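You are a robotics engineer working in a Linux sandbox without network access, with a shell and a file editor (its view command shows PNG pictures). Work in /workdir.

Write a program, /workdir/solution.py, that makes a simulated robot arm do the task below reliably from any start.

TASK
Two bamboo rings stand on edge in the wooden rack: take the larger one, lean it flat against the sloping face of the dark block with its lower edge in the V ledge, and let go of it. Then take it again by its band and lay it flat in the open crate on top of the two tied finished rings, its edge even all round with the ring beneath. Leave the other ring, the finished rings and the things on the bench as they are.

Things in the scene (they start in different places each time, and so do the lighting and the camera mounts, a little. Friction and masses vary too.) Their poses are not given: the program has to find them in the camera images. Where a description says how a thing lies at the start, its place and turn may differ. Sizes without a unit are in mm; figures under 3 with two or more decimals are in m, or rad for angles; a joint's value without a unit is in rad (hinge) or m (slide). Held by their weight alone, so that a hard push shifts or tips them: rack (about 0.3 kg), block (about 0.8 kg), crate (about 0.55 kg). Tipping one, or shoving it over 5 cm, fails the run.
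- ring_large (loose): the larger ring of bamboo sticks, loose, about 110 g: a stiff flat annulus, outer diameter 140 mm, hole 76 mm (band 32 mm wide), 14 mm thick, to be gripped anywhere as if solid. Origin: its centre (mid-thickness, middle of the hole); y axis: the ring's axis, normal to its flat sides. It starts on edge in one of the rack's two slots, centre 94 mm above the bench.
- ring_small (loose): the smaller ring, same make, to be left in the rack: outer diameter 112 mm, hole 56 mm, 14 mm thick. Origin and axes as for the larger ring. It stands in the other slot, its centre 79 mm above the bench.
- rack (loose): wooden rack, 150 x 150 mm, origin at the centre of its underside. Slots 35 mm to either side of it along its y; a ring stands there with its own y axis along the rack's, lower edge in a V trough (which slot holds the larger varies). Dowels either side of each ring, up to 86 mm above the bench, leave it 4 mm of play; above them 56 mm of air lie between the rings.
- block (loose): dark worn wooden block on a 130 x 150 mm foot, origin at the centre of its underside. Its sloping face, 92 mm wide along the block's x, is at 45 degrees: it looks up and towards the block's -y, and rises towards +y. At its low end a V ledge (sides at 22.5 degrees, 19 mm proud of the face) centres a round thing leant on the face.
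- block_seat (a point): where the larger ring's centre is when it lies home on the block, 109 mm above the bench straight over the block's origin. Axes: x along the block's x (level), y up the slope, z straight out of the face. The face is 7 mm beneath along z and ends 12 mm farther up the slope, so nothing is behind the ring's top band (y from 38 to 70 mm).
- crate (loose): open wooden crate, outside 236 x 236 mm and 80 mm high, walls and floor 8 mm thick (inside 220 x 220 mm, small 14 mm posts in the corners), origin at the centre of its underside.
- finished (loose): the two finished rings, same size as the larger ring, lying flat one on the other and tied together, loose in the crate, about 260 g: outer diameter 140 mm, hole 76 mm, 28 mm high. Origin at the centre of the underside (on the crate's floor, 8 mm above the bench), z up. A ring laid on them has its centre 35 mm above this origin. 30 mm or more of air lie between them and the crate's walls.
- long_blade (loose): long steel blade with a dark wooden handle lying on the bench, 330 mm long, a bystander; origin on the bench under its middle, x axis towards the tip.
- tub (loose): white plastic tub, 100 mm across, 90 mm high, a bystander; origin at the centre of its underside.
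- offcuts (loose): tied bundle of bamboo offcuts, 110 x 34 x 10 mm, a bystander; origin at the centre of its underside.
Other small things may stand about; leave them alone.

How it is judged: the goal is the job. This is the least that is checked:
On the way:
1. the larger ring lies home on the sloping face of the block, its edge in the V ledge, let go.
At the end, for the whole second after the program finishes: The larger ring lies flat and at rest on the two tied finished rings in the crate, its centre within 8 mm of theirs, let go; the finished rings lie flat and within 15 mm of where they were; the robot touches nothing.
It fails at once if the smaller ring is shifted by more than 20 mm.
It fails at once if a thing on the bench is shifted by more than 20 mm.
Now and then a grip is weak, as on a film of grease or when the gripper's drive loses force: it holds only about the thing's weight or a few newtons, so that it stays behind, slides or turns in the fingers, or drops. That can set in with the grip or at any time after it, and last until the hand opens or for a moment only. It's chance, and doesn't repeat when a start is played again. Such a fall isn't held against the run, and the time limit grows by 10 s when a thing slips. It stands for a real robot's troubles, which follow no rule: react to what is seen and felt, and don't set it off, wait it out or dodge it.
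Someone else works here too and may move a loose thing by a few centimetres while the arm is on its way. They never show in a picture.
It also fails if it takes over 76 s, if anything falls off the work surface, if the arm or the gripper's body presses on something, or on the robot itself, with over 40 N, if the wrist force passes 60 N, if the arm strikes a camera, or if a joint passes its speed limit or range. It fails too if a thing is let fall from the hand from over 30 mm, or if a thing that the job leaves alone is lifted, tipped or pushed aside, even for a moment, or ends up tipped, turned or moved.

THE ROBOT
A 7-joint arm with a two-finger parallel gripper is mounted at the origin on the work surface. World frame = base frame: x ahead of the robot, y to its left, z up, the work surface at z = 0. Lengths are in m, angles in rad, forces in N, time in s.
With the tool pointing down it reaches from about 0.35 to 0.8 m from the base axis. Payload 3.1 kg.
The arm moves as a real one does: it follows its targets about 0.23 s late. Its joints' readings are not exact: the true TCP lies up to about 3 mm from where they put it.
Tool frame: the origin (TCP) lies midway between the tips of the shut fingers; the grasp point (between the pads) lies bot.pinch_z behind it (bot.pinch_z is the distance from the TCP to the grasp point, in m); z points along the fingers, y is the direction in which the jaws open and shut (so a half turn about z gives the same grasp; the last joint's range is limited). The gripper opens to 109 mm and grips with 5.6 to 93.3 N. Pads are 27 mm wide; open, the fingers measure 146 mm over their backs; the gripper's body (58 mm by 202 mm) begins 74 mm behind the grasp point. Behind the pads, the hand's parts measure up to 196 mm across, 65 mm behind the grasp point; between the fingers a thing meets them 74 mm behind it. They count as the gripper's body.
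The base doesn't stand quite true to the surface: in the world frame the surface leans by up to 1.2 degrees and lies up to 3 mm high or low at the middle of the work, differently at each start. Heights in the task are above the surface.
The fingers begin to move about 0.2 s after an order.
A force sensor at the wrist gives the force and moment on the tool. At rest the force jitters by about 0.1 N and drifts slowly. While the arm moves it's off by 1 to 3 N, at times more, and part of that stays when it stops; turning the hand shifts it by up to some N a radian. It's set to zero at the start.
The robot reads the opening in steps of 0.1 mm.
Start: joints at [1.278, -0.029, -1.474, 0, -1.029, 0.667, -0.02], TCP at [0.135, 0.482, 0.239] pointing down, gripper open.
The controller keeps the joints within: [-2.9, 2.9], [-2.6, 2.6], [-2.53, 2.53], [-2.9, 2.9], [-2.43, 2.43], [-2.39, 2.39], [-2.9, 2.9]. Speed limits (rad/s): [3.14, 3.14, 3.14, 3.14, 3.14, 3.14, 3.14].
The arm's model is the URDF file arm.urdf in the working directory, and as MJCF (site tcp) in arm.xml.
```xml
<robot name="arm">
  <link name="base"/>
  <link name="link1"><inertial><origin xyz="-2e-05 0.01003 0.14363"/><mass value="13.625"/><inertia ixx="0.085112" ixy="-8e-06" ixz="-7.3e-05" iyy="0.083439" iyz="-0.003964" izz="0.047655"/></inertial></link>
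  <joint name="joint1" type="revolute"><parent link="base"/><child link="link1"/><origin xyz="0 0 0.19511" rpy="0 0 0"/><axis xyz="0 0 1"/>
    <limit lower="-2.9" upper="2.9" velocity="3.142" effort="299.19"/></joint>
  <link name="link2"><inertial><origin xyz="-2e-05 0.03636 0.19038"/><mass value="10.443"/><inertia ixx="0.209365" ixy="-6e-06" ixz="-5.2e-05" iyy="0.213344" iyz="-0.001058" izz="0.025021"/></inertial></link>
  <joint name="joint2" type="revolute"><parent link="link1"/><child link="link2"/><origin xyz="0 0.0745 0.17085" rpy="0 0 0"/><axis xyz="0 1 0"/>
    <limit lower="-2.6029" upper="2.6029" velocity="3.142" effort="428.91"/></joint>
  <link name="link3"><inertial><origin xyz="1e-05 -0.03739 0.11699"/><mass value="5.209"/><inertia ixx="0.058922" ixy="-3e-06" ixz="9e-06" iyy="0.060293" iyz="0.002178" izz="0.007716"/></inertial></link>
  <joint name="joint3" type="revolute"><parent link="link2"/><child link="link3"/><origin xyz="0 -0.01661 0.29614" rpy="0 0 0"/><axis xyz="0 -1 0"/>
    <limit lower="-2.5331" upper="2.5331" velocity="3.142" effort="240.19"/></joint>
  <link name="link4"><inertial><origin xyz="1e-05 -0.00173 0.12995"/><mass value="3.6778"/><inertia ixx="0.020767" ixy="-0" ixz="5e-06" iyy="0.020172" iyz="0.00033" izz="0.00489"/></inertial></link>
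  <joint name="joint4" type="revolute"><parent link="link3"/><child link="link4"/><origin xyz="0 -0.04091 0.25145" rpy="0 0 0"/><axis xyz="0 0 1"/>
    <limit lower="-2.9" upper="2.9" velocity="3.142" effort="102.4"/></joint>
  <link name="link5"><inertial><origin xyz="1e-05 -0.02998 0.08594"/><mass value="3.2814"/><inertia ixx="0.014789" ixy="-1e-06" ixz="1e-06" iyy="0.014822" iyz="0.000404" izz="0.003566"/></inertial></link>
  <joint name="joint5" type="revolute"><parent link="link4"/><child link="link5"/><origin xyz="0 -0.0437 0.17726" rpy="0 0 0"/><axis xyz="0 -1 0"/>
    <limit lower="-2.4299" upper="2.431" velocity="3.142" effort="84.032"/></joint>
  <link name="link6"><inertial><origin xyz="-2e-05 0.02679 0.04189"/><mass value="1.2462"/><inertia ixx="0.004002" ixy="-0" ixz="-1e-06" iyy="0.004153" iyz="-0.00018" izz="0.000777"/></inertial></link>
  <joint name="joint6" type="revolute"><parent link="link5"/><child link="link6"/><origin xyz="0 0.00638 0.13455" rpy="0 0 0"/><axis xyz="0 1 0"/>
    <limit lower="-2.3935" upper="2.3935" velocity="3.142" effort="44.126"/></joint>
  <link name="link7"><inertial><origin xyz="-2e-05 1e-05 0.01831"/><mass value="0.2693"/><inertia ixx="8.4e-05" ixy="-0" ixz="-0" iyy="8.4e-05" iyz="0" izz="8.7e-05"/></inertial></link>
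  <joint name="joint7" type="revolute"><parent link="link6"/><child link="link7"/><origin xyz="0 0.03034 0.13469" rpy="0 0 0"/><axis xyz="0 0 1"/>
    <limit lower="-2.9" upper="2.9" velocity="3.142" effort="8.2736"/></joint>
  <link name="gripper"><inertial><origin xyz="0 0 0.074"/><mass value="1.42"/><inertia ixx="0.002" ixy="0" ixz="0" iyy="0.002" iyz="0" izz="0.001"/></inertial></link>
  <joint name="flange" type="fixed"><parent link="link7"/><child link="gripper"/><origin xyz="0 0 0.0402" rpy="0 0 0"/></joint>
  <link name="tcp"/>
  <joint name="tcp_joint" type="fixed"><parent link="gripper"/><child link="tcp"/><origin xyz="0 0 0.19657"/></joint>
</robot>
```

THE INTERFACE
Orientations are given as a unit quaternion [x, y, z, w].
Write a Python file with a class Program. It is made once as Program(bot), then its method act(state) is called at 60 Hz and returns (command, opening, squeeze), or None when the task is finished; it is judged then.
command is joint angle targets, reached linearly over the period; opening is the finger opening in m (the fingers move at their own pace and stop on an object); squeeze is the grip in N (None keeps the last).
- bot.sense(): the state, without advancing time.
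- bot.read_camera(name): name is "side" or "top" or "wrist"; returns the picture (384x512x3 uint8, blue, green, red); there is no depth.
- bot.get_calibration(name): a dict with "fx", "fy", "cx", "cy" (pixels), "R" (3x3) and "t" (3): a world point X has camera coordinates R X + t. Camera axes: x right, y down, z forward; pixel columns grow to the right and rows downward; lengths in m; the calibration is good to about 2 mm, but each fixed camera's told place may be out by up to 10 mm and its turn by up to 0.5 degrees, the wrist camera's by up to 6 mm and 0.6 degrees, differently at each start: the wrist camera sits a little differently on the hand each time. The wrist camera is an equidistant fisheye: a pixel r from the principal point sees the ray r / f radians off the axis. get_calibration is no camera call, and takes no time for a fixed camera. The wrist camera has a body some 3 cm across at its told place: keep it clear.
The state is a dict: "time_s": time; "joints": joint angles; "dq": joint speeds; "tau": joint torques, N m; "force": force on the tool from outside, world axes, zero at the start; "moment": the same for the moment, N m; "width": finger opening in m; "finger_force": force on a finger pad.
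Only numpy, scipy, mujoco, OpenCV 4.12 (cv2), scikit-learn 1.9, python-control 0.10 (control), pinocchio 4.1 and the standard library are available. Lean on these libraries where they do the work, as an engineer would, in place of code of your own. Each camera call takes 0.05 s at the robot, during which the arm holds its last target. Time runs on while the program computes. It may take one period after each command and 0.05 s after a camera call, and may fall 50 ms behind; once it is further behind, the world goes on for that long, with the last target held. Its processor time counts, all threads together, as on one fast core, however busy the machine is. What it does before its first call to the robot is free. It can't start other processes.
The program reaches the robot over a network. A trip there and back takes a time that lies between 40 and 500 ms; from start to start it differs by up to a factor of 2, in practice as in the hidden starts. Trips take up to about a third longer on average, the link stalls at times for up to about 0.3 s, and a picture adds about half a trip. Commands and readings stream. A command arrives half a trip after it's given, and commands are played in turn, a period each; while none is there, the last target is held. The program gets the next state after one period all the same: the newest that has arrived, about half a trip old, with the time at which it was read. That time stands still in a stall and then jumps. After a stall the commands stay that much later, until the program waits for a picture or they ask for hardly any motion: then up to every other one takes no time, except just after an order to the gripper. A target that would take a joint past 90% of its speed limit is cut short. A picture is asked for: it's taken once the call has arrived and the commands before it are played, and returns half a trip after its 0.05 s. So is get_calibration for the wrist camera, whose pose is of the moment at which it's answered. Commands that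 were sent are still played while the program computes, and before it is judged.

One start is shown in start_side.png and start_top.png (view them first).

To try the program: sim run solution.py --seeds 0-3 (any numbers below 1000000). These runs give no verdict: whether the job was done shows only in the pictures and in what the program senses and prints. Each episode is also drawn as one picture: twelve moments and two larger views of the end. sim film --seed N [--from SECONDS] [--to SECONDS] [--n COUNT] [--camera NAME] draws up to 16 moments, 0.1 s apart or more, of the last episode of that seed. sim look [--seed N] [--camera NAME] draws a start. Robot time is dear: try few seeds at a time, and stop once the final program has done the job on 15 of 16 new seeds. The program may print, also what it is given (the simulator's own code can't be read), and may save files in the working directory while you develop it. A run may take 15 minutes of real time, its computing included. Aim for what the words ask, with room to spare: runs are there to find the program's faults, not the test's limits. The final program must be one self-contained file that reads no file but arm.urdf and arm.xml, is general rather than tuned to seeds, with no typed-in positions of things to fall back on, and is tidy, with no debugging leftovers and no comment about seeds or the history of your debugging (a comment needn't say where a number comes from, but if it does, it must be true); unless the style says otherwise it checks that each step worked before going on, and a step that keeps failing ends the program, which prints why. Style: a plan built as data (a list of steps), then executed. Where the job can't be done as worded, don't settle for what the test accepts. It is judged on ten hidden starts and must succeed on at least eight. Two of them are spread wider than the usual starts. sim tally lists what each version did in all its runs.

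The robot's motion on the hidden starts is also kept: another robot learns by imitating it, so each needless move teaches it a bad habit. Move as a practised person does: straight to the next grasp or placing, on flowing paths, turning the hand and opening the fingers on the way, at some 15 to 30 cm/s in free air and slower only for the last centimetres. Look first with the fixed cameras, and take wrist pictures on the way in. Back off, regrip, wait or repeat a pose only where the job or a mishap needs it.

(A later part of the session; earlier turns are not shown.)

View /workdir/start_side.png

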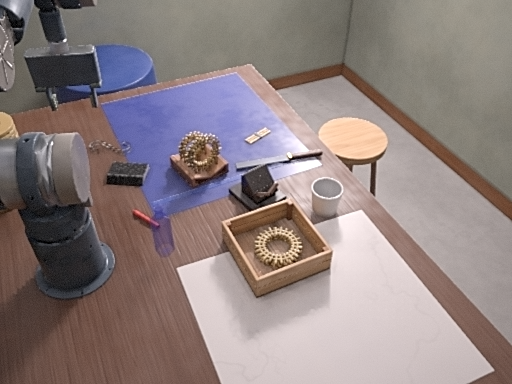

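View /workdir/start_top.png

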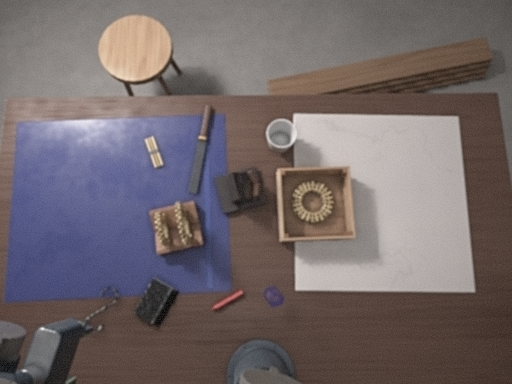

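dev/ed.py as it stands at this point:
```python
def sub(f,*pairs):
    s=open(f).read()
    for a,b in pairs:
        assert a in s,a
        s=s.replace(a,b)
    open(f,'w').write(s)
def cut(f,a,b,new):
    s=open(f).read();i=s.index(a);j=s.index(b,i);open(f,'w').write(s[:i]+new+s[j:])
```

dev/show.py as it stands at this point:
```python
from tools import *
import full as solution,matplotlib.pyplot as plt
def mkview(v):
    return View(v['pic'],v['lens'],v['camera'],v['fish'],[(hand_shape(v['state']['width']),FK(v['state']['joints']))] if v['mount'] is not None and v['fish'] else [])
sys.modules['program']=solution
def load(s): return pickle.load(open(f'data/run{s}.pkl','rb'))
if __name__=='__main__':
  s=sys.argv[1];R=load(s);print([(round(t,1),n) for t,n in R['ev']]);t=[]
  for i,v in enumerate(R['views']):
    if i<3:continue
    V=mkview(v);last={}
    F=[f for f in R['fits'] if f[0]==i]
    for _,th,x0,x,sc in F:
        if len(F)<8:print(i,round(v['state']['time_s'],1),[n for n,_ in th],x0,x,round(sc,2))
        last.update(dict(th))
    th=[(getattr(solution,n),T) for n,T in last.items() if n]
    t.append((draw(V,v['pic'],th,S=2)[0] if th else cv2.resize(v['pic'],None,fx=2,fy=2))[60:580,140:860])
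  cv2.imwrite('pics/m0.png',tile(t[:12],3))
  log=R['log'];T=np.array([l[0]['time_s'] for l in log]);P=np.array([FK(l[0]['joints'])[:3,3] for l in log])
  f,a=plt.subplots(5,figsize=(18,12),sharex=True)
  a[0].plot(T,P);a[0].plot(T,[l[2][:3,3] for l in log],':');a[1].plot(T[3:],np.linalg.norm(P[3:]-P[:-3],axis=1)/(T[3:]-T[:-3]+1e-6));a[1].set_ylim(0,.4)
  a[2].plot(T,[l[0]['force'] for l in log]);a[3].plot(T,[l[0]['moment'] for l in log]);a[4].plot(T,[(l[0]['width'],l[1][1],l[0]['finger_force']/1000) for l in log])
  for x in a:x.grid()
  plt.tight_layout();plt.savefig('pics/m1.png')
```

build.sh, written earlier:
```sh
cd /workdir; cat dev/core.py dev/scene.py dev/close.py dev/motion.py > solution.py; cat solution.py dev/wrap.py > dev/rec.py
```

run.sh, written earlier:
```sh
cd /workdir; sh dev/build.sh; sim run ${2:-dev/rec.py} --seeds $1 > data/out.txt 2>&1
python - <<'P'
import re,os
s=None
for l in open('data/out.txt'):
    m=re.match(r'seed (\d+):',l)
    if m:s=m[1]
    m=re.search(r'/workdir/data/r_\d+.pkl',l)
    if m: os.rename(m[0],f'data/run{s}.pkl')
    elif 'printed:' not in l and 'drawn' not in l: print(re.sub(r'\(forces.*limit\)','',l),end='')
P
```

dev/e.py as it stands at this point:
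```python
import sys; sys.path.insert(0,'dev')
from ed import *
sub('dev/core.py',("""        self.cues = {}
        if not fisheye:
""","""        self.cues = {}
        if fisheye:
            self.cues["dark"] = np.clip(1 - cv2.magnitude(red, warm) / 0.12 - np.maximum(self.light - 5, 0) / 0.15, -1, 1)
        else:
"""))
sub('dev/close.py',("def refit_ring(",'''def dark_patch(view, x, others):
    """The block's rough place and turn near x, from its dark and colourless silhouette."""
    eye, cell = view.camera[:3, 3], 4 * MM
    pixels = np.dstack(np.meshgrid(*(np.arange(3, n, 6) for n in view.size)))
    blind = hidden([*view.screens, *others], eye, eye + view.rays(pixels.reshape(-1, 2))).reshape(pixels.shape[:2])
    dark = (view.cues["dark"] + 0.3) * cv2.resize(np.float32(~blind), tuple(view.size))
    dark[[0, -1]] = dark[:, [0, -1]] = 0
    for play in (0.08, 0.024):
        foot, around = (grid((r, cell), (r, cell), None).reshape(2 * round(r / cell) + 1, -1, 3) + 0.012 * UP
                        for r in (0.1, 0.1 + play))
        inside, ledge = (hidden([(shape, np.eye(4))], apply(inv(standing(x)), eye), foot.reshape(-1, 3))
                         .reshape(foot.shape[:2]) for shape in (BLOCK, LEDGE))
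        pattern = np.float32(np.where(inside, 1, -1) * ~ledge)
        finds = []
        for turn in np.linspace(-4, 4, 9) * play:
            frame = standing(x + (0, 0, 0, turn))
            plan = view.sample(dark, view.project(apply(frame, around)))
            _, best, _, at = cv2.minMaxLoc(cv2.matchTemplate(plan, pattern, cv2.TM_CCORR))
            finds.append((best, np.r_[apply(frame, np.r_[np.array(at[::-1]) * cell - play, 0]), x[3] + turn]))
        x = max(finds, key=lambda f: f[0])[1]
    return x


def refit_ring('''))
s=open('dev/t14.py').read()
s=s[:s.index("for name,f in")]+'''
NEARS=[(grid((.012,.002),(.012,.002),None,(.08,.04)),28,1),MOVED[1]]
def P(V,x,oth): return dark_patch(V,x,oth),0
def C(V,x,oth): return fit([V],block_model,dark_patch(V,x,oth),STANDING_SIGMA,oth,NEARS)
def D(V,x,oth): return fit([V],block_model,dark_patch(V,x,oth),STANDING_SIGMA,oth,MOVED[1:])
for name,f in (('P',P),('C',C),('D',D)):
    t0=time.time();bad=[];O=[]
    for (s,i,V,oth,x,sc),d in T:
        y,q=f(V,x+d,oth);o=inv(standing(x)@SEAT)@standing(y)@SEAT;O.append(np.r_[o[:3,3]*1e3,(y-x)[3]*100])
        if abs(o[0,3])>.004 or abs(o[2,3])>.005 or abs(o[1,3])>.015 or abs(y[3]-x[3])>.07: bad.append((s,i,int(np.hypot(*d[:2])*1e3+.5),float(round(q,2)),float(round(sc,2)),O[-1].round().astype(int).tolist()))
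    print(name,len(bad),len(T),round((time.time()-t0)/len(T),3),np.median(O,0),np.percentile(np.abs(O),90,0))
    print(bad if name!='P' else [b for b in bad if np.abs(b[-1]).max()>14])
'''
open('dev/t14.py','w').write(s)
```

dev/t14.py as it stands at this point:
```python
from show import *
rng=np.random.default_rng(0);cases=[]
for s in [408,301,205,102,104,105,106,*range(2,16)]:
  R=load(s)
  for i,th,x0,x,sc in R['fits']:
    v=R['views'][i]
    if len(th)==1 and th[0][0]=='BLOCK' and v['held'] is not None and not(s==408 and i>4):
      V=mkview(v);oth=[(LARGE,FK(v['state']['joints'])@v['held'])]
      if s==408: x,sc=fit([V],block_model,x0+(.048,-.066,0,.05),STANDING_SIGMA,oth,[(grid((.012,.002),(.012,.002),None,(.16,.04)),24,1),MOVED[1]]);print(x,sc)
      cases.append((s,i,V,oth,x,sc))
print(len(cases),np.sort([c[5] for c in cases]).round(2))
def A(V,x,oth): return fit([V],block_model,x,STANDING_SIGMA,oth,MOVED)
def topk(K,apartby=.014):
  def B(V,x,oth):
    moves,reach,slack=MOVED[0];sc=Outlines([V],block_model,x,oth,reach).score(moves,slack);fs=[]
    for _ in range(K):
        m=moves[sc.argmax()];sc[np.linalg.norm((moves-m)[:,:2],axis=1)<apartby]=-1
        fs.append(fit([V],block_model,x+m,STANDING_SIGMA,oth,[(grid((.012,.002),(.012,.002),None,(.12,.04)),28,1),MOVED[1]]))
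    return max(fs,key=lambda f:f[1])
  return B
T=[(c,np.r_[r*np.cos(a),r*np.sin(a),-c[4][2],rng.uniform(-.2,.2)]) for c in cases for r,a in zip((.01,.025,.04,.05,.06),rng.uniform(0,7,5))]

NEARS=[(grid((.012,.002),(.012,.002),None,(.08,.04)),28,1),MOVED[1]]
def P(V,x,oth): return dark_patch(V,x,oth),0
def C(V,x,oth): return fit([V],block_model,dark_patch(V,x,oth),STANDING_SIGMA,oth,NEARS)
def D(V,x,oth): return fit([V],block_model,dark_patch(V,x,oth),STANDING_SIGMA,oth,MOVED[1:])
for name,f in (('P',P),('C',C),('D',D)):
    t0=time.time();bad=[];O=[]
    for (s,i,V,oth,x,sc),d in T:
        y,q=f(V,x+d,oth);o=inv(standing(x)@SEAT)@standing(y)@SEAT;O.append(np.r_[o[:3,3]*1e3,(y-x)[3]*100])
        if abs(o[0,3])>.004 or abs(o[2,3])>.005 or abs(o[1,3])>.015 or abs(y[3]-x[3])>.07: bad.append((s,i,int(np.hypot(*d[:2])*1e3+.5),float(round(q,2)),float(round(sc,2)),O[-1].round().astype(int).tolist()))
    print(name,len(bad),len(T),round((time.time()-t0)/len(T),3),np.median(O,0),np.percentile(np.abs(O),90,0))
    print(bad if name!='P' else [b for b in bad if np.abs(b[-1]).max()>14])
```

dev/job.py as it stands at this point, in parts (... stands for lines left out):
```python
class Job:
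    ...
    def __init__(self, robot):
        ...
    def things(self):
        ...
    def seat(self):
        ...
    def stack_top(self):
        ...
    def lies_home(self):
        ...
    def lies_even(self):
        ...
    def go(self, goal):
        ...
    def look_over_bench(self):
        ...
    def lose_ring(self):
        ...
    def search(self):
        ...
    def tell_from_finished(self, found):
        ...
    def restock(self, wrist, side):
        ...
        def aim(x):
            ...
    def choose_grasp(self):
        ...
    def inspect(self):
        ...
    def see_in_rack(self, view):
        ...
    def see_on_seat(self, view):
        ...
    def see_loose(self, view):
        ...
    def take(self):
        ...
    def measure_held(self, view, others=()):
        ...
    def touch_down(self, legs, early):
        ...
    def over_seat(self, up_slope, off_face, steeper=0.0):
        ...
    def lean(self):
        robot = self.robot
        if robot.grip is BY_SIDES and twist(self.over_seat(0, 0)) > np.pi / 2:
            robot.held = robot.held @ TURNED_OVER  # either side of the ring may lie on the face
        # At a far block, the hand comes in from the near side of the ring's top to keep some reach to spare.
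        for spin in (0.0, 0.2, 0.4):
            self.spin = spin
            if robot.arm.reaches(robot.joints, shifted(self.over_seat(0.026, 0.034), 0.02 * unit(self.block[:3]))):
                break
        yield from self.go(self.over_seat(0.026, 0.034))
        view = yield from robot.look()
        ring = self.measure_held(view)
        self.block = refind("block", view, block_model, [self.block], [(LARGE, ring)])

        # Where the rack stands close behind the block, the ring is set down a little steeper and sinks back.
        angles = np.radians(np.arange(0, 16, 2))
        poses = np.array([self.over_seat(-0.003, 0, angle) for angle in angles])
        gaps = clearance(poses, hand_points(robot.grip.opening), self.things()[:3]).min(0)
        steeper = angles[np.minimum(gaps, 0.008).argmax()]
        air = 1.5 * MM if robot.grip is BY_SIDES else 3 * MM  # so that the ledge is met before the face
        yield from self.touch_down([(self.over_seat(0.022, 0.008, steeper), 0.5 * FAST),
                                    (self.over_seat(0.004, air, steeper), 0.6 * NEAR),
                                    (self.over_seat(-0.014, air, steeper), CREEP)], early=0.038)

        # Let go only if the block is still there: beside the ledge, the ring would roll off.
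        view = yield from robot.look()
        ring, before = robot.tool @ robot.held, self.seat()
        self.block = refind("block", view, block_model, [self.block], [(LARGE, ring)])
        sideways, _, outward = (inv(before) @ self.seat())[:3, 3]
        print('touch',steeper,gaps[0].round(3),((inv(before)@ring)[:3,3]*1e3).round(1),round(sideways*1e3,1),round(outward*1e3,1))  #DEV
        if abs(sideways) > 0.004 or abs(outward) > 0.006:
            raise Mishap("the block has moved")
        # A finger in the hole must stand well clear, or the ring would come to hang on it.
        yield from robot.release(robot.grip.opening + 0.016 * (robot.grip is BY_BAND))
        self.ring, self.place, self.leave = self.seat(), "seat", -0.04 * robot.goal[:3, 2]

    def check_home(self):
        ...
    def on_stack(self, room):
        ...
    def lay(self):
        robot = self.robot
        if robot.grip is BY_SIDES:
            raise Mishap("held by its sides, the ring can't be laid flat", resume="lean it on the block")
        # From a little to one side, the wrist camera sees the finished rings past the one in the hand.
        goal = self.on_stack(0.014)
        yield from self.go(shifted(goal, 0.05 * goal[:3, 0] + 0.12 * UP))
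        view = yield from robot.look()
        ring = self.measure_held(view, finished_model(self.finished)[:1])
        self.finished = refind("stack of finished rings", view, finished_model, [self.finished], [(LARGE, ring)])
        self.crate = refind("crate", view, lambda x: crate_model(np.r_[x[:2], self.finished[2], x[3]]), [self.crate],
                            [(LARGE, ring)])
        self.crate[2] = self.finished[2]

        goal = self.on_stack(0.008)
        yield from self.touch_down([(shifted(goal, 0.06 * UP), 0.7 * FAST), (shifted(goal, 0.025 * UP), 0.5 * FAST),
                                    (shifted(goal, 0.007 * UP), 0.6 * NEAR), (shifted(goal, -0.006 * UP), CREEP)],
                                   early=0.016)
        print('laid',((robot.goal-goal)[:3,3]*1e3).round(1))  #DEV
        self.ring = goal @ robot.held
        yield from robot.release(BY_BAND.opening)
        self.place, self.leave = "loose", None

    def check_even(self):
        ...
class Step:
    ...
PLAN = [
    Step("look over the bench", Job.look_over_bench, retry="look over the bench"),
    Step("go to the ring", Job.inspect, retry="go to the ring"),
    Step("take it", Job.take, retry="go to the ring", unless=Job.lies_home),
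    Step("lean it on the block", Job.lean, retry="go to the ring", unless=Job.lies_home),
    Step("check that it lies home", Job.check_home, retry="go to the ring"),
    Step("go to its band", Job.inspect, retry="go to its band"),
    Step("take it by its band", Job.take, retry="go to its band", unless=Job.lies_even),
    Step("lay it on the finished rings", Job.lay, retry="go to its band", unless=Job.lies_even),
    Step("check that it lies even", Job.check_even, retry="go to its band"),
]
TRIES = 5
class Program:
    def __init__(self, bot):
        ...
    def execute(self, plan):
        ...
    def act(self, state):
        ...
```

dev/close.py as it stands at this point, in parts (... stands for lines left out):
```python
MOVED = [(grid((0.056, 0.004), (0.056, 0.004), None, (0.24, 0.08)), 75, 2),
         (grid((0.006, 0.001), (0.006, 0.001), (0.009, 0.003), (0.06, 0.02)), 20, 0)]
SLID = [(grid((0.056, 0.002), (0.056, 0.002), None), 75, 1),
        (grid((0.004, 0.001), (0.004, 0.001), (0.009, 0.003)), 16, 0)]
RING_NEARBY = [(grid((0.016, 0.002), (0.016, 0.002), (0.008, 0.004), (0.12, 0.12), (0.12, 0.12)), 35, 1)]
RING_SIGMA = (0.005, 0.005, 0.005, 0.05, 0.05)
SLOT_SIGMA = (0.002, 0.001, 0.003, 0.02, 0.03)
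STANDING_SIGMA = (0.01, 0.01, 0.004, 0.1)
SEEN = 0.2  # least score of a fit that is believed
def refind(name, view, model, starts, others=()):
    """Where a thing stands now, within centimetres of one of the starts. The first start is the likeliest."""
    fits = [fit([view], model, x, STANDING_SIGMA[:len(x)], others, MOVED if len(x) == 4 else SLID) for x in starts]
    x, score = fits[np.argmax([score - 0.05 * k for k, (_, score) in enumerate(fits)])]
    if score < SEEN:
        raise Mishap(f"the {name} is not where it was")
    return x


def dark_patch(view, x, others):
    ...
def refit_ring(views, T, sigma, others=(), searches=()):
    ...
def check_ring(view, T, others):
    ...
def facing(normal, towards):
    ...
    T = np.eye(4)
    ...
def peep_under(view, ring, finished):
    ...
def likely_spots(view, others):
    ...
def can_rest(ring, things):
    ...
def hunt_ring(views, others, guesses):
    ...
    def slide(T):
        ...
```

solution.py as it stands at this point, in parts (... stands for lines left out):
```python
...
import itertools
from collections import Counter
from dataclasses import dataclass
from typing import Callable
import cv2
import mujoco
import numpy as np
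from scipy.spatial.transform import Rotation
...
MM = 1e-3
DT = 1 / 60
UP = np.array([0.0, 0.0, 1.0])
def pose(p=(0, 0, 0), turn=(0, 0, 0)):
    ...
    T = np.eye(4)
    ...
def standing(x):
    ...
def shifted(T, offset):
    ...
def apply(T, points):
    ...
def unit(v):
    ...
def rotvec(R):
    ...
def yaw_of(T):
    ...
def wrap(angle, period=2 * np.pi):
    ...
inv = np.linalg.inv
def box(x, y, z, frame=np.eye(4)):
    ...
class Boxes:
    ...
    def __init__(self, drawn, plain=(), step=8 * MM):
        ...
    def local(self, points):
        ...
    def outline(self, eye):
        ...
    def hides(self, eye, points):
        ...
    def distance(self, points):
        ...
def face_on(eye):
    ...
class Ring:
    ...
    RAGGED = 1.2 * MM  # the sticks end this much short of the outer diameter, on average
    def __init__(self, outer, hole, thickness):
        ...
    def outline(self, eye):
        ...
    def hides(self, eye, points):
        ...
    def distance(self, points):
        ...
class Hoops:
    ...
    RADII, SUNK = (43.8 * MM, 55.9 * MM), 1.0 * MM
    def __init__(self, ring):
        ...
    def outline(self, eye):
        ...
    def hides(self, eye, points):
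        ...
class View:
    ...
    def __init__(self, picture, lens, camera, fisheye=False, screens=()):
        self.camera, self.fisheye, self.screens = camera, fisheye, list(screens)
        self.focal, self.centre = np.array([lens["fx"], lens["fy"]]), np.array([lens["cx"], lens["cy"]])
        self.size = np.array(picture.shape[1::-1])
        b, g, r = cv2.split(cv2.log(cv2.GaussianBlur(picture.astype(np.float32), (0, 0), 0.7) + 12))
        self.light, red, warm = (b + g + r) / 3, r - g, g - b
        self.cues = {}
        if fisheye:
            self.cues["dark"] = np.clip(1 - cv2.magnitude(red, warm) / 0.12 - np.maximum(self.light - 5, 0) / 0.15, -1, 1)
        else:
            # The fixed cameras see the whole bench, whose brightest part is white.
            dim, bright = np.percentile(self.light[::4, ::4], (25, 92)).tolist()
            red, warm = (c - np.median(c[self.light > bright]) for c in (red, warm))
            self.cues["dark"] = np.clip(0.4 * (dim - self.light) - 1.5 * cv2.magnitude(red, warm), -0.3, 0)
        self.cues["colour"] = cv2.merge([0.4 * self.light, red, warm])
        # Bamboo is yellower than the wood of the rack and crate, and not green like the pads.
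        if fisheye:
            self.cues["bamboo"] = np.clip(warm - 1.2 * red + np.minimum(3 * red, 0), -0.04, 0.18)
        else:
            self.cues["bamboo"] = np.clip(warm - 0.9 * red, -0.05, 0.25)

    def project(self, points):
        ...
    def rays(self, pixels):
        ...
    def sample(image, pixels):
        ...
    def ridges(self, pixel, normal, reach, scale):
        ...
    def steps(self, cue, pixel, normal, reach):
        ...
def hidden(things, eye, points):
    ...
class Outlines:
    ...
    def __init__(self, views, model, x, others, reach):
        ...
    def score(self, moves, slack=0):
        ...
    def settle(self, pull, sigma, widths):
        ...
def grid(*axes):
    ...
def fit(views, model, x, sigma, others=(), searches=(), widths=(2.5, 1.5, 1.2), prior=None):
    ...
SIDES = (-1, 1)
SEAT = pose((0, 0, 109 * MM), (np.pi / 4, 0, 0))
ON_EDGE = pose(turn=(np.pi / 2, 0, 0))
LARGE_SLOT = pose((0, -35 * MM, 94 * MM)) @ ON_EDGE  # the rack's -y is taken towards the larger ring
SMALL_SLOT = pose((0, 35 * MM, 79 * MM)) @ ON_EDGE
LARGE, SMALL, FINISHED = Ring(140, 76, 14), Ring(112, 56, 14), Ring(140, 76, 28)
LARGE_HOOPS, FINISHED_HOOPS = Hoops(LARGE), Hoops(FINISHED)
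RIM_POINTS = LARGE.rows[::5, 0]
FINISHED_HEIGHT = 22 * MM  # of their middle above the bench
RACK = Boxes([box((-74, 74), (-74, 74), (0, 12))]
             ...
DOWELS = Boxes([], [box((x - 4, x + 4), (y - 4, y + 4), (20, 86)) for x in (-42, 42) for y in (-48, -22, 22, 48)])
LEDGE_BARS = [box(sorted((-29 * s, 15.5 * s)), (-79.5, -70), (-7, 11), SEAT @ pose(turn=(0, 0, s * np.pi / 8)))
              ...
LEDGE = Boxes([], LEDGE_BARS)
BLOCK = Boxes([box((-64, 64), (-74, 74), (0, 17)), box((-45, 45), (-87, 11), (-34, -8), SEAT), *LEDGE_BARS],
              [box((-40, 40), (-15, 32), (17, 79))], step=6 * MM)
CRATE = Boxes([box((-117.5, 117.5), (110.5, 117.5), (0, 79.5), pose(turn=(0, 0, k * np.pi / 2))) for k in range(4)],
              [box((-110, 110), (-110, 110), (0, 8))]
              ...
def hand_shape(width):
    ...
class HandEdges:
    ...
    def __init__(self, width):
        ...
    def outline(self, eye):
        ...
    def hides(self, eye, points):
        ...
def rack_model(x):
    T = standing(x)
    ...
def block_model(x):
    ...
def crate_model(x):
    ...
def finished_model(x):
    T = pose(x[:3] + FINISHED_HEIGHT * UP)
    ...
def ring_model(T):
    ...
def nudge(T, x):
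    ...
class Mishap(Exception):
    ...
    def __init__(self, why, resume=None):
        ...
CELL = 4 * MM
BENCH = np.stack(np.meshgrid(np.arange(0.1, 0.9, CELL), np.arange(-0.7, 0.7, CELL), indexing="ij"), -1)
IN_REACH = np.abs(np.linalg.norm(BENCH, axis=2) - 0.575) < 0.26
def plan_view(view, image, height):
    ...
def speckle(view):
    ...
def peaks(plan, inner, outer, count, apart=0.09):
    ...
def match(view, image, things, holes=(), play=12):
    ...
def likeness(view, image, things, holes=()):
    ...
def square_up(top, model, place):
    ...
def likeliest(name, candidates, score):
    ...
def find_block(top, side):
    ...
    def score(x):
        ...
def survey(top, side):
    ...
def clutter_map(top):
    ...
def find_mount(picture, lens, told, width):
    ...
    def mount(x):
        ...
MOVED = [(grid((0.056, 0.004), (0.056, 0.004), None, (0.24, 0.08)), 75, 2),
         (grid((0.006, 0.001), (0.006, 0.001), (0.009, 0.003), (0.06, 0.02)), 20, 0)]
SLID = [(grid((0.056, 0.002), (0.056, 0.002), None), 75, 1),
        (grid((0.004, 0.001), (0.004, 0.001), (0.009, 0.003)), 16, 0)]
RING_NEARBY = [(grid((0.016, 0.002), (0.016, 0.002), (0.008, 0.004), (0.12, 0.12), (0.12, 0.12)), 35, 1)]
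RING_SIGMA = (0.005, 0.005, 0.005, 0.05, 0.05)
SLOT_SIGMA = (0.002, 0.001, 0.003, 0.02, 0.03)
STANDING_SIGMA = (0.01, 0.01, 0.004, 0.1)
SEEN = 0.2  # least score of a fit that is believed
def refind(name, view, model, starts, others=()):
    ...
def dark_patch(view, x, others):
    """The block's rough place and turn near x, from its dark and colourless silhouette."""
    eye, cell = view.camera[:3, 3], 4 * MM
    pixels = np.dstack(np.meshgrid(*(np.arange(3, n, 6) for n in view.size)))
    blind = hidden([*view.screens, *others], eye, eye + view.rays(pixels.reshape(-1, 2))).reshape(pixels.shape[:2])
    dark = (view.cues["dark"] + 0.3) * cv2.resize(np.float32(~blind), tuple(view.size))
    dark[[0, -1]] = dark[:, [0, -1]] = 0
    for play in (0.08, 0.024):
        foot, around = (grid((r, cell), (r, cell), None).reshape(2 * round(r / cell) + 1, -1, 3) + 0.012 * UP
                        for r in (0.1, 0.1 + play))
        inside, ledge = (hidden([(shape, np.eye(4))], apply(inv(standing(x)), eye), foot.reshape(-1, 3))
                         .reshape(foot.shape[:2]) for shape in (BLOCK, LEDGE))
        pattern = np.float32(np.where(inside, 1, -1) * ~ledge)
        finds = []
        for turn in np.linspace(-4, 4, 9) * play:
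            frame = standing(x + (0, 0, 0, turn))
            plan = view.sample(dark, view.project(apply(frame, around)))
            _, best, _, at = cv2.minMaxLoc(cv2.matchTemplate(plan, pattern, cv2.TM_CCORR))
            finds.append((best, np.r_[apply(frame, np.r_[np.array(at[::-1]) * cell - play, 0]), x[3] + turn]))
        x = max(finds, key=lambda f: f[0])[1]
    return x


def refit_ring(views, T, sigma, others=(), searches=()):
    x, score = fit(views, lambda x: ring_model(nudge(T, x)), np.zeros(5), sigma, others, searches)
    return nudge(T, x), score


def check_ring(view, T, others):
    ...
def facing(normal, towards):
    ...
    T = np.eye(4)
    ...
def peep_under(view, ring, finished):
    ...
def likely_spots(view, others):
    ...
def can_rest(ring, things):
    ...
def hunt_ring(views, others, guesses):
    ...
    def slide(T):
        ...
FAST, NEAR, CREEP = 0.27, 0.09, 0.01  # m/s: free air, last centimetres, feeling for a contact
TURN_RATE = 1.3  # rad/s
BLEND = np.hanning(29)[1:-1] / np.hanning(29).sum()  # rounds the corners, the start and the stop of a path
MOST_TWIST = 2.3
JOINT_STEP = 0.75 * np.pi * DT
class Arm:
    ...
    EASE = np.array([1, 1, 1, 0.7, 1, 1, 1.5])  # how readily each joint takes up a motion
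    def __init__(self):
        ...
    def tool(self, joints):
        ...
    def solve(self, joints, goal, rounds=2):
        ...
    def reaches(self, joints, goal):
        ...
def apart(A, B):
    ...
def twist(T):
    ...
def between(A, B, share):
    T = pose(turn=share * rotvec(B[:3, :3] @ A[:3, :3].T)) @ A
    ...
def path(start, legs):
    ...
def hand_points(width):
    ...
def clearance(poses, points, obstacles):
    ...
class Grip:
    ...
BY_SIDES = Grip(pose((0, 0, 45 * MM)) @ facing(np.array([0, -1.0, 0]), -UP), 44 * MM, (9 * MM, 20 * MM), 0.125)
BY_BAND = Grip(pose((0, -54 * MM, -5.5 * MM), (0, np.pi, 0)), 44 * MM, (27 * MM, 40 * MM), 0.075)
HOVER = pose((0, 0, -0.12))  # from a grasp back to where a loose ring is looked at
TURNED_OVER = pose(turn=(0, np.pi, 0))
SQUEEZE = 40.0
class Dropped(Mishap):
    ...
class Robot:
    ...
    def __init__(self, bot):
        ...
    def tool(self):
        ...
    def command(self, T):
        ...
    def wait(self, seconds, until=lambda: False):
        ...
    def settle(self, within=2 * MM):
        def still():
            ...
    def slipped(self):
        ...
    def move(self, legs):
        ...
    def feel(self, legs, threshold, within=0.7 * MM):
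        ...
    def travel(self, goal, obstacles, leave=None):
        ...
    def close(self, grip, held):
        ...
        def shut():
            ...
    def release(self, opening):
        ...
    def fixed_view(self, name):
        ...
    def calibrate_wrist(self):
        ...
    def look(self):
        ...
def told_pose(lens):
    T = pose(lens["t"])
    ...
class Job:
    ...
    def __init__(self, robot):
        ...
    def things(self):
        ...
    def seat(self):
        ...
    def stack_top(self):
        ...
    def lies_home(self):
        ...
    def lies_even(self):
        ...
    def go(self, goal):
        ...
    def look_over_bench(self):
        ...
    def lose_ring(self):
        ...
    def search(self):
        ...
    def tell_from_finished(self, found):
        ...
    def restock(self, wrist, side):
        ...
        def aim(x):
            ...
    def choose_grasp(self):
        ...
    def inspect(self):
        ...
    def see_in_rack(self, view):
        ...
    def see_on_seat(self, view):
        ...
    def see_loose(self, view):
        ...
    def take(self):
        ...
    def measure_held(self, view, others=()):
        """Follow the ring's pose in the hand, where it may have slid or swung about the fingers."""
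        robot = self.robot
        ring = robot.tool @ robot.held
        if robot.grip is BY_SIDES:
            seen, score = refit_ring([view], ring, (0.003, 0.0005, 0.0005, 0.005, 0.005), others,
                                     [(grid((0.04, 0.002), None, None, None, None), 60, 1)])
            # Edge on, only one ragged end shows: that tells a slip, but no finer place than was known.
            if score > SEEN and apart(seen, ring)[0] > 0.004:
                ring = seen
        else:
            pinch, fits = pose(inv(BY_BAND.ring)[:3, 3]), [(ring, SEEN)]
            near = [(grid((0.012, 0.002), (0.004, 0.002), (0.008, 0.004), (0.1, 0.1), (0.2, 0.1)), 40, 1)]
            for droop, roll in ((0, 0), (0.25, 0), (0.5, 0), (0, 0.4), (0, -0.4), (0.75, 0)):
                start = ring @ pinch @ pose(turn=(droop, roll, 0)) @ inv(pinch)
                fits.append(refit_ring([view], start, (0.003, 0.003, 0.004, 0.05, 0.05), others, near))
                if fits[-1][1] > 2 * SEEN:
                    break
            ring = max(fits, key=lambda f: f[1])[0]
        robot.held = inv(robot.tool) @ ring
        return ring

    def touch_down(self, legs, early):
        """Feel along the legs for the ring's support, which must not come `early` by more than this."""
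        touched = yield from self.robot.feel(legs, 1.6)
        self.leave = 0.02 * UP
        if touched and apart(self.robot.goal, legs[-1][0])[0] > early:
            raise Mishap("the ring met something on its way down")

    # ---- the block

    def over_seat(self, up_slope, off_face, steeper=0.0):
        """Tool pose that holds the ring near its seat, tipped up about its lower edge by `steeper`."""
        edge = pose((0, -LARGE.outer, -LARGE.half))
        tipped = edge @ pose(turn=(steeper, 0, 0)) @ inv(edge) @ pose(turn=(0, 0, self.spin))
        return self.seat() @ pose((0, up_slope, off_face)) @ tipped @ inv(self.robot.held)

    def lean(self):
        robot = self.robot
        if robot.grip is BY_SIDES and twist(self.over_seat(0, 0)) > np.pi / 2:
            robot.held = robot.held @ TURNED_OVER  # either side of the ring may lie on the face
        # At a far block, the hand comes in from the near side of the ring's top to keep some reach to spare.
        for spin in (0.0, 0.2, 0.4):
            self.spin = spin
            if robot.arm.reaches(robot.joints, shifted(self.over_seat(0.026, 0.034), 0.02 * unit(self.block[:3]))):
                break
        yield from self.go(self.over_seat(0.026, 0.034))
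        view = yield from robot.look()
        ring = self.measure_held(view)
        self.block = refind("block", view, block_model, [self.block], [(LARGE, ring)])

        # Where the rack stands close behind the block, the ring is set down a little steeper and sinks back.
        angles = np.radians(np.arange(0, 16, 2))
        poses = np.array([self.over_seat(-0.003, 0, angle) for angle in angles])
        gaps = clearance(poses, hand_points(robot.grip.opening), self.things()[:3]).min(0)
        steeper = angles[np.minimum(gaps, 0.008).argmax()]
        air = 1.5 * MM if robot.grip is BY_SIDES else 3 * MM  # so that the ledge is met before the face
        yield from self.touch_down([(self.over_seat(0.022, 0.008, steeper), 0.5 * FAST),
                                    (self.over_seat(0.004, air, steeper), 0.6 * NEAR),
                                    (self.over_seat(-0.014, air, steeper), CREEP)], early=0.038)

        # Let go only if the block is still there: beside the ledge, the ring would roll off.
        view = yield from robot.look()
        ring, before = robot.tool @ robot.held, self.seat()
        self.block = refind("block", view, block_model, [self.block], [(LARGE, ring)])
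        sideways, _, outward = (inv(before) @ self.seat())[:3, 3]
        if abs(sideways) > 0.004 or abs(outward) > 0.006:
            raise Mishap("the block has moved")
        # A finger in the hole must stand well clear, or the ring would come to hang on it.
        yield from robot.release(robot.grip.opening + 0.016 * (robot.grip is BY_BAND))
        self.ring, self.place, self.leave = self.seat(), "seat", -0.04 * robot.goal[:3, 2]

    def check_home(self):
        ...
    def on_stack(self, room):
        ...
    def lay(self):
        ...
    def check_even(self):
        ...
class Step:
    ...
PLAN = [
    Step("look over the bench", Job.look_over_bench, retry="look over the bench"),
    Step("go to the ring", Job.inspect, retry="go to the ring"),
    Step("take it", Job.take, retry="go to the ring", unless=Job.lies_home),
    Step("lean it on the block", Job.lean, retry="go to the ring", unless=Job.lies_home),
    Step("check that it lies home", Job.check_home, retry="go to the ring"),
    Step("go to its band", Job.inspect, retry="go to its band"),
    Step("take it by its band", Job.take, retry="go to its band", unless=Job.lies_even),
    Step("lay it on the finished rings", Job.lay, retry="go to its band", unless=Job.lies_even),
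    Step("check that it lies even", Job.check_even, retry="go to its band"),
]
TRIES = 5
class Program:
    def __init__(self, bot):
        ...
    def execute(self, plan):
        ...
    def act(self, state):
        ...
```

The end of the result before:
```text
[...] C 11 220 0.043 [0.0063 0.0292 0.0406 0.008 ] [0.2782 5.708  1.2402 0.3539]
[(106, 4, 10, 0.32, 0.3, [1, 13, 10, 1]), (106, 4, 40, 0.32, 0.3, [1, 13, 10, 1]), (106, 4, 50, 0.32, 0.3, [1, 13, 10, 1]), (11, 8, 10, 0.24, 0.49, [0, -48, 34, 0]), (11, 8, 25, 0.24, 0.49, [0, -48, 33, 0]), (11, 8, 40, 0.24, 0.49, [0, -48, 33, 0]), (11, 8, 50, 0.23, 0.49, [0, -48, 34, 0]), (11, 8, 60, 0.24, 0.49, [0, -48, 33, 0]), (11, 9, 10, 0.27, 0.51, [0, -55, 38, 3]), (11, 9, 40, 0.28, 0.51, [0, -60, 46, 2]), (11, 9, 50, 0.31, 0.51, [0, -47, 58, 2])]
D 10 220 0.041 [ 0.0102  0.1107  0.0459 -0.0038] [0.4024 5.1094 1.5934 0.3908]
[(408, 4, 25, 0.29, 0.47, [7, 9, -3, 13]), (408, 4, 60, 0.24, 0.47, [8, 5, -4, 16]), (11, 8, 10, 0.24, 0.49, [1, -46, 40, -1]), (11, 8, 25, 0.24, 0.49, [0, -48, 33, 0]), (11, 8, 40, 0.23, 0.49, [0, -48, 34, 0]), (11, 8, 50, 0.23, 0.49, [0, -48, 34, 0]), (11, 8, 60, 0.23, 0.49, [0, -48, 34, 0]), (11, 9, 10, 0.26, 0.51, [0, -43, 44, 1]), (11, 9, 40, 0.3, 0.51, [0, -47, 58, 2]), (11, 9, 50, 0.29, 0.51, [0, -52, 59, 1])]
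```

```bash
cd /workdir; python - <<'E'
s=open('dev/t14.py').read()
s=s.replace("for name,f in (('P',P),('C',C),('D',D)):",'''
def mk(zr,zs):
  fine=(grid((0.006, 0.001), (0.006, 0.001), zr, (0.06, 0.02)), 20, 0);N=[NEARS[0],fine];sg=(.01,.01,zs,.1)
  def E(V,x,oth):
    return max([fit([V],block_model,dark_patch(V,x,oth),sg,oth,N),fit([V],block_model,x,sg,oth,[MOVED[0],fine]),fit([V],block_model,x,sg,oth,N)],key=lambda f:f[1])
  return E
for c in cases:
  R=load(c[0]);Z=[f[3] for f in R['fits'] if [n for n,_ in f[1]][:2]==['BLOCK','LARGE'] and f[0]>c[1]]
  if Z and np.hypot(*(Z[0]-c[4])[:2])<.013: c[4][:]=Z[0]
for name,f in (('z9',mk((.009,.003),.004)),('z4',mk((.004,.004),.003)),('z0',mk(None,.003)),('z0t',mk(None,.0015))):''').replace("abs(o[0,3])>.004 or abs(o[2,3])>.005","abs(o[0,3])>.006 or abs(o[2,3])>.007")
open('dev/t16.py','w').write(s)
E
python dev/t16.py
```

```text
[ 0.6671 -0.0192 -0.0061  0.2923] 0.47115142049795805
44 [0.3  0.33 0.34 0.35 0.35 0.35 0.36 0.36 0.37 0.37 0.37 0.38 0.38 0.39 0.39 0.4  0.4  0.4  0.4  0.41 0.41 0.42 0.42 0.42 0.43 0.43 0.44 0.44 0.45 0.45 0.46 0.46 0.47 0.47 0.47 0.48 0.48 0.48 0.49
 0.49 0.5  0.5  0.51 0.52]
z9 16 220 0.104 [ 1.7805  2.2985 -3.6646 -0.0456] [3.7584 7.2915 5.6182 2.1074]
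[(104, 5, 25, 0.33, 0.39, [0, 18, -5, 0]), (104, 5, 40, 0.33, 0.39, [0, 19, -5, 0]), (104, 5, 50, 0.33, 0.39, [0, 19, -5, 0]), (104, 5, 60, 0.33, 0.39, [0, 19, -5, 0]), (106, 4, 10, 0.33, 0.3, [4, 17, 5, -1]), (106, 4, 25, 0.33, 0.3, [4, 17, 5, -1]), (106, 4, 40, 0.32, 0.3, [4, 17, 5, 0]), (106, 4, 50, 0.33, 0.3, [4, 17, 5, -1]), (106, 4, 60, 0.32, 0.3, [4, 17, 5, 0]), (2, 5, 10, 0.43, 0.43, [2, -2, -7, -1]), (9, 5, 10, 0.37, 0.36, [1, -2, -9, 2]), (9, 5, 25, 0.37, 0.36, [1, -2, -9, 2]), (9, 5, 40, 0.36, 0.36, [2, 4, -9, 2]), (9, 5, 50, 0.36, 0.36, [2, 5, -9, 2]), (9, 5, 60, 0.36, 0.36, [2, 5, -9, 2]), (11, 8, 60, 0.36, 0.49, [0, -5, 10, 0])]
z4 16 220 0.076 [ 1.6659  1.869  -3.9785 -0.0237] [3.7009 6.4806 5.669  2.1334]
[(104, 5, 10, 0.33, 0.39, [0, 19, -5, 0]), (104, 5, 25, 0.33, 0.39, [0, 18, -5, 0]), (104, 5, 40, 0.33, 0.39, [0, 19, -5, 0]), (104, 5, 50, 0.33, 0.39, [0, 19, -5, 0]), (104, 5, 60, 0.33, 0.39, [0, 19, -5, 0]), (8, 5, 10, 0.41, 0.5, [2, 0, -7, 1]), (8, 5, 25, 0.41, 0.5, [2, 0, -7, 1]), (8, 5, 40, 0.41, 0.5, [2, 0, -7, 1]), (8, 5, 50, 0.41, 0.5, [2, 0, -7, 1]), (8, 5, 60, 0.41, 0.5, [2, 0, -7, 1]), (9, 5, 10, 0.36, 0.36, [2, 5, -9, 2]), (9, 5, 25, 0.36, 0.36, [1, 2, -9, 1]), (9, 5, 40, 0.36, 0.36, [2, 5, -9, 2]), (9, 5, 50, 0.36, 0.36, [2, 5, -9, 2]), (9, 5, 60, 0.36, 0.36, [2, 5, -9, 2]), (11, 8, 60, 0.35, 0.49, [0, -5, 11, 0])]
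z0 16 220 0.068 [ 1.5763  1.4972 -4.2191 -0.1969] [3.6388 5.2855 5.8462 2.4412]
[(104, 5, 10, 0.33, 0.39, [0, 19, -5, 0]), (104, 5, 25, 0.33, 0.39, [0, 18, -5, 0]), (104, 5, 40, 0.33, 0.39, [0, 19, -5, 0]), (104, 5, 50, 0.33, 0.39, [0, 19, -5, 0]), (104, 5, 60, 0.33, 0.39, [0, 19, -5, 0]), (8, 5, 10, 0.4, 0.5, [2, -4, -8, 1]), (8, 5, 25, 0.4, 0.5, [2, -4, -8, 1]), (8, 5, 40, 0.4, 0.5, [2, -4, -8, 1]), (8, 5, 50, 0.4, 0.5, [2, -4, -8, 1]), (8, 5, 60, 0.4, 0.5, [2, -4, -8, 1]), (9, 5, 10, 0.36, 0.36, [2, 5, -9, 2]), (9, 5, 25, 0.36, 0.36, [2, 5, -9, 2]), (9, 5, 40, 0.36, 0.36, [2, 5, -9, 2]), (9, 5, 50, 0.36, 0.36, [2, 5, -9, 2]), (9, 5, 60, 0.36, 0.36, [2, 5, -9, 2]), (11, 8, 60, 0.34, 0.49, [0, -6, 9, 0])]
z0t 26 220 0.07 [ 1.5887  0.5782 -4.3317 -0.1219] [3.4847 7.8179 6.4023 2.5681]
[(205, 4, 10, 0.4, 0.42, [1, -6, -8, -3]), (205, 4, 25, 0.4, 0.42, [1, -6, -8, -3]), (205, 4, 40, 0.4, 0.42, [1, -6, -8, -3]), (205, 4, 50, 0.4, 0.42, [1, -6, -8, -3]), (205, 4, 60, 0.4, 0.42, [1, -6, -8, -3]), (205, 5, 10, 0.38, 0.43, [2, -3, -7, -2]), (205, 5, 25, 0.38, 0.43, [2, -3, -7, -3]), (205, 5, 40, 0.38, 0.43, [2, -3, -7, -3]), (205, 5, 50, 0.38, 0.43, [2, -3, -7, -3]), (205, 5, 60, 0.38, 0.43, [2, -3, -7, -3]), (104, 5, 10, 0.33, 0.39, [0, 19, -5, 0]), (104, 5, 25, 0.33, 0.39, [0, 18, -5, 0]), (104, 5, 40, 0.33, 0.39, [0, 18, -5, 0]), (104, 5, 50, 0.33, 0.39, [0, 19, -5, 0]), (104, 5, 60, 0.33, 0.39, [0, 18, -5, 0]), (8, 5, 10, 0.39, 0.5, [2, -8, -9, 1]), (8, 5, 25, 0.39, 0.5, [2, -8, -9, 1]), (8, 5, 40, 0.39, 0.5, [2, -8, -9, 1]), (8, 5, 50, 0.39, 0.5, [2, -8, -9, 1]), (8, 5, 60, 0.39, 0.5, [2, -8, -9, 1]), (9, 5, 10, 0.36, 0.36, [2, 6, -9, 2]), (9, 5, 25, 0.36, 0.36, [2, 6, -9, 2]), (9, 5, 40, 0.36, 0.36, [2, 6, -9, 2]), (9, 5, 50, 0.36, 0.36, [2, 6, -9, 2]), (9, 5, 60, 0.36, 0.36, [2, 6, -9, 2]), (11, 8, 60, 0.34, 0.49, [0, -6, 8, 0])]
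```

```bash
cd /workdir; cat > dev/e.py <<'E'
import sys; sys.path.insert(0,'dev')
from ed import *
sub('dev/core.py',("""            self.cues["dark"] = np.clip(1 - cv2.magnitude(red, warm) / 0.12 - np.maximum(self.light - 5, 0) / 0.15, -1, 1)
""","""            glare = np.maximum(self.light - 5, 0)
            self.cues["dark"] = np.clip(1.3 - cv2.magnitude(red, warm) / 0.12 - glare / 0.15, -0.7, 1.3)
"""))
sub('dev/close.py',('(view.cues["dark"] + 0.3) *','view.cues["dark"] *'),
("def refit_ring(",'''def refit_block(view, x, others):
    """The block's place and a score. Its many parallel edges can mislead, so it is sought in three ways."""
    near = (grid((0.012, 0.002), (0.012, 0.002), None, (0.08, 0.04)), 28, 1)
    fine = (grid((0.006, 0.001), (0.006, 0.001), (0.004, 0.004), (0.06, 0.02)), 20, 0)
    return max((fit([view], block_model, start, (0.01, 0.01, 0.003, 0.1), others, [search, fine])
                for start, search in ((x, near), (x, MOVED[0]), (dark_patch(view, x, others), near))),
               key=lambda f: f[1])


def refit_ring('''))
sub('dev/job.py',
("""        yield from self.go(self.over_seat(0.026, 0.034))
        view = yield from robot.look()
        ring = self.measure_held(view)
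        self.block = refind("block", view, block_model, [self.block], [(LARGE, ring)])
""","""        yield from self.sight_block()
"""),
("    def lean(self):",'''    def sight_block(self):
        """Bring the ring before the block and measure both; from farther back if the first look leaves doubt."""
        for off_face, least in ((0.034, 1.4 * SEEN), (0.09, SEEN)):
            yield from self.go(self.over_seat(0.026, off_face))
            view = yield from self.robot.look()
            block, score = refit_block(view, self.block, [(LARGE, self.measure_held(view))])
            if score > least:
                self.block = block
                return
        raise Mishap("the block is not where it was")

    def lean(self):'''),
("""        yield from self.touch_down([(self.over_seat(0.022, 0.008, steeper), 0.5 * FAST),
                                    (self.over_seat(0.004, air, steeper), 0.6 * NEAR),
                                    (self.over_seat(-0.014, air, steeper), CREEP)], early=0.038)
""","""        touched = yield from self.touch_down([(self.over_seat(0.022, 0.008, steeper), 0.5 * FAST),
                                              (self.over_seat(0.004, air, steeper), 0.6 * NEAR),
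                                              (self.over_seat(-0.014, air, steeper), CREEP)], early=0.038)
"""),
("""        self.block = refind("block", view, block_model, [self.block], [(LARGE, ring)])
        sideways, _, outward = (inv(before) @ self.seat())[:3, 3]
""","""        block, score = refit_block(view, self.block, [(LARGE, ring)])
        if score < (SEEN if touched else 1.5 * SEEN):
            raise Mishap("the block does not show under the ring")
        sideways, _, outward = (inv(self.seat()) @ standing(block) @ SEAT)[:3, 3]
"""),
("ring, before = robot.tool @ robot.held, self.seat()","ring = robot.tool @ robot.held"),("inv(before)@ring","inv(self.seat())@ring"),
("""            raise Mishap("the block has moved")
""","""            self.block = block
            raise Mishap("the block has moved")
"""),
("""            raise Mishap("the ring met something on its way down")
""","""            raise Mishap("the ring met something on its way down")
        return touched
"""))
E
python dev/e.py; sh dev/build.sh; awk 'length>120{print FILENAME": "FNR}' solution.py
cat > dev/t17.py <<'E'
from show import *
rng=np.random.default_rng(1);tot=Counter();bad=[];chk=[]
def pert(x,r):
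    a=rng.uniform(0,7);d=np.r_[r*np.cos(a),r*np.sin(a),-x[2],rng.uniform(-.08,.08)];return x+d[:len(x)]
for s in [408,301,205,102,104,105,106,*range(2,16)]:
  R=load(s);seen=set();prev=None
  for i,th,x0,x,sc in R['fits']:
    v=R['views'][i];n=[a for a,_ in th];key=(i,tuple(n))
    if key in seen or (i+1<len(R['views']) and not R['views'][i+1]['fish']):continue
    seen.add(key);V=mkview(v);held=[(LARGE,FK(v['state']['joints'])@v['held'])] if v['held'] is not None else None
    if n==['BLOCK'] and held and s!=408:
        if prev and prev[0]==i-1:
            b,q=refit_block(V,prev[1],held);chk.append(np.r_[s,i,q*100,(inv(standing(prev[1])@SEAT)@standing(b)@SEAT)[:3,3]*1e3]);prev=None
        else: prev=(i,refit_block(V,x0,held)[0])
    for r in (.01,.02,.03,.04):
      try:
        if n[0]=='RACK' and len(n)==3: y=refind('r',V,rack_model,[p:=pert(x,r),p+(0,0,0,np.pi)])
        elif n[0]=='FINISHED' and held: y=refind('f',V,finished_model,[pert(x,r)],held)
        elif n[:2]==['BLOCK','LARGE']: y=refind('b',V,lambda x: block_model(x) + ring_model(standing(x) @ SEAT),[pert(x,r)])
        else: continue
      except Mishap: y=x+1
      tot[n[0]]+=1
      if np.hypot(*(y-x)[:2])>.005 or abs(y[-1]-x[-1])>.1: bad.append((s,i,n[0],r,(y-x).round(3)))
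print(tot);[print(b) for b in bad];print(np.round(chk,1))
E
python dev/t17.py
```

```text
Counter({'RACK': 96, 'BLOCK': 92, 'FINISHED': 80})
(301, 9, 'BLOCK', 0.04, array([-0.068, -0.002, -0.006, -0.296]))
(301, 10, 'BLOCK', 0.04, array([1., 1., 1., 1.]))
(102, 7, 'FINISHED', 0.04, array([1., 1., 1.]))
(106, 7, 'FINISHED', 0.04, array([1., 1., 1.]))
(2, 7, 'FINISHED', 0.04, array([1., 1., 1.]))
(3, 5, 'BLOCK', 0.04, array([1., 1., 1., 1.]))
(3, 6, 'FINISHED', 0.04, array([1., 1., 1.]))
(5, 8, 'FINISHED', 0.04, array([1., 1., 1.]))
(6, 7, 'FINISHED', 0.04, array([1., 1., 1.]))
(8, 10, 'FINISHED', 0.04, array([1., 1., 1.]))
(10, 10, 'FINISHED', 0.04, array([1., 1., 1.]))
(11, 11, 'FINISHED', 0.04, array([1., 1., 1.]))
(14, 11, 'FINISHED', 0.04, array([1., 1., 1.]))
[[301.    8.   39.3  -1.7  -7.8  -1. ]
 [205.    5.   43.5   1.    3.1   0.6]
 [102.    5.   39.4   1.   -5.7  -0.7]
 [104.    5.   39.9  -1.3  -6.6  -1. ]
 [105.    5.   37.1   0.3  -0.9   0.3]
 [106.    5.   35.5   1.   -1.4   1. ]
 [  2.    5.   43.4  -0.7  -4.6  -3.1]
 [  4.    5.   36.3   0.5  -0.6   0.2]
 [  5.    5.   42.2   1.1  -1.2   1. ]
 [  6.    5.   42.4   1.2  -3.    2.7]
 [  7.    5.   45.9  -0.4  -4.4   2.2]
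 [  8.    5.   49.9   7.   10.6  -1. ]
 [  8.    7.   47.9  -1.3  -5.9  -2.2]
 [  9.    5.   36.1 -20.6  -6.4  -0.6]
 [  9.    7.   40.1  -0.2  -4.4  -1.6]
 [ 10.    8.   49.7   1.2  -3.3  -2.3]
 [ 11.    9.   51.3  -0.4  -1.4   1.5]
 [ 12.    8.   46.5   0.9  -0.7  -0.2]
 [ 13.    6.   38.2  -1.   -1.6  -0.1]
 [ 14.    6.   34.6   0.7  -1.6  -2.5]
 [ 15.    5.   36.6   1.   -1.7   0.3]]
```

```bash
cd /workdir; cat > dev/e.py <<'E'
import sys; sys.path.insert(0,'dev')
from ed import *
sub('dev/close.py',("score - 0.05 * k for k,","score - 0.05 * (k > 0) for k,"))
sub('dev/job.py',("""        self.finished = refind("stack of finished rings", view, finished_model, [self.finished], [(LARGE, ring)])
""","""        starts = [self.finished + aside * goal[:3, 0] for aside in (0, -0.03)]
        self.finished = refind("stack of finished rings", view, finished_model, starts, [(LARGE, ring)])
"""))
sub('dev/t17.py',("[pert(x,r)],held)","[p:=pert(x,r),p-.03*FK(v['state']['joints'])[:3,0]],held)"))
E
python dev/e.py; sh dev/build.sh; python dev/t17.py | grep -v '^ *\[';  sh dev/run.sh 408
```

```text
Counter({'RACK': 96, 'BLOCK': 92, 'FINISHED': 80})
(301, 9, 'BLOCK', 0.04, array([-0.068, -0.002, -0.006, -0.296]))
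(301, 10, 'BLOCK', 0.04, array([1., 1., 1., 1.]))
(2, 7, 'FINISHED', 0.04, array([1., 1., 1.]))
(3, 5, 'BLOCK', 0.04, array([1., 1., 1., 1.]))
(5, 8, 'FINISHED', 0.04, array([1., 1., 1.]))
(10, 10, 'FINISHED', 0.04, array([1., 1., 1.]))
(14, 11, 'FINISHED', 0.04, array([1., 1., 1.]))
seed 408: ran (28.12 s, 1.33 s of it while the program computed)
  peaks : {'wrist_N': 19.06, 'joint_speed': 0.4}; upsets: ['block was moved 26 mm at 8.0 s']
    touch 0.0 0.03 [0.7 0.4 2.3] 0.8 -1.5
    seat [-0.5  0.5  0.5]
    16.5 s, lay it on the finished rings: the ring slipped from the fingers.
    laid [ 0.2 -0.3  6.3]
    peep []
    Done: the ring lies flat, 1.5 mm from the centre of the finished rings.
1 run
```

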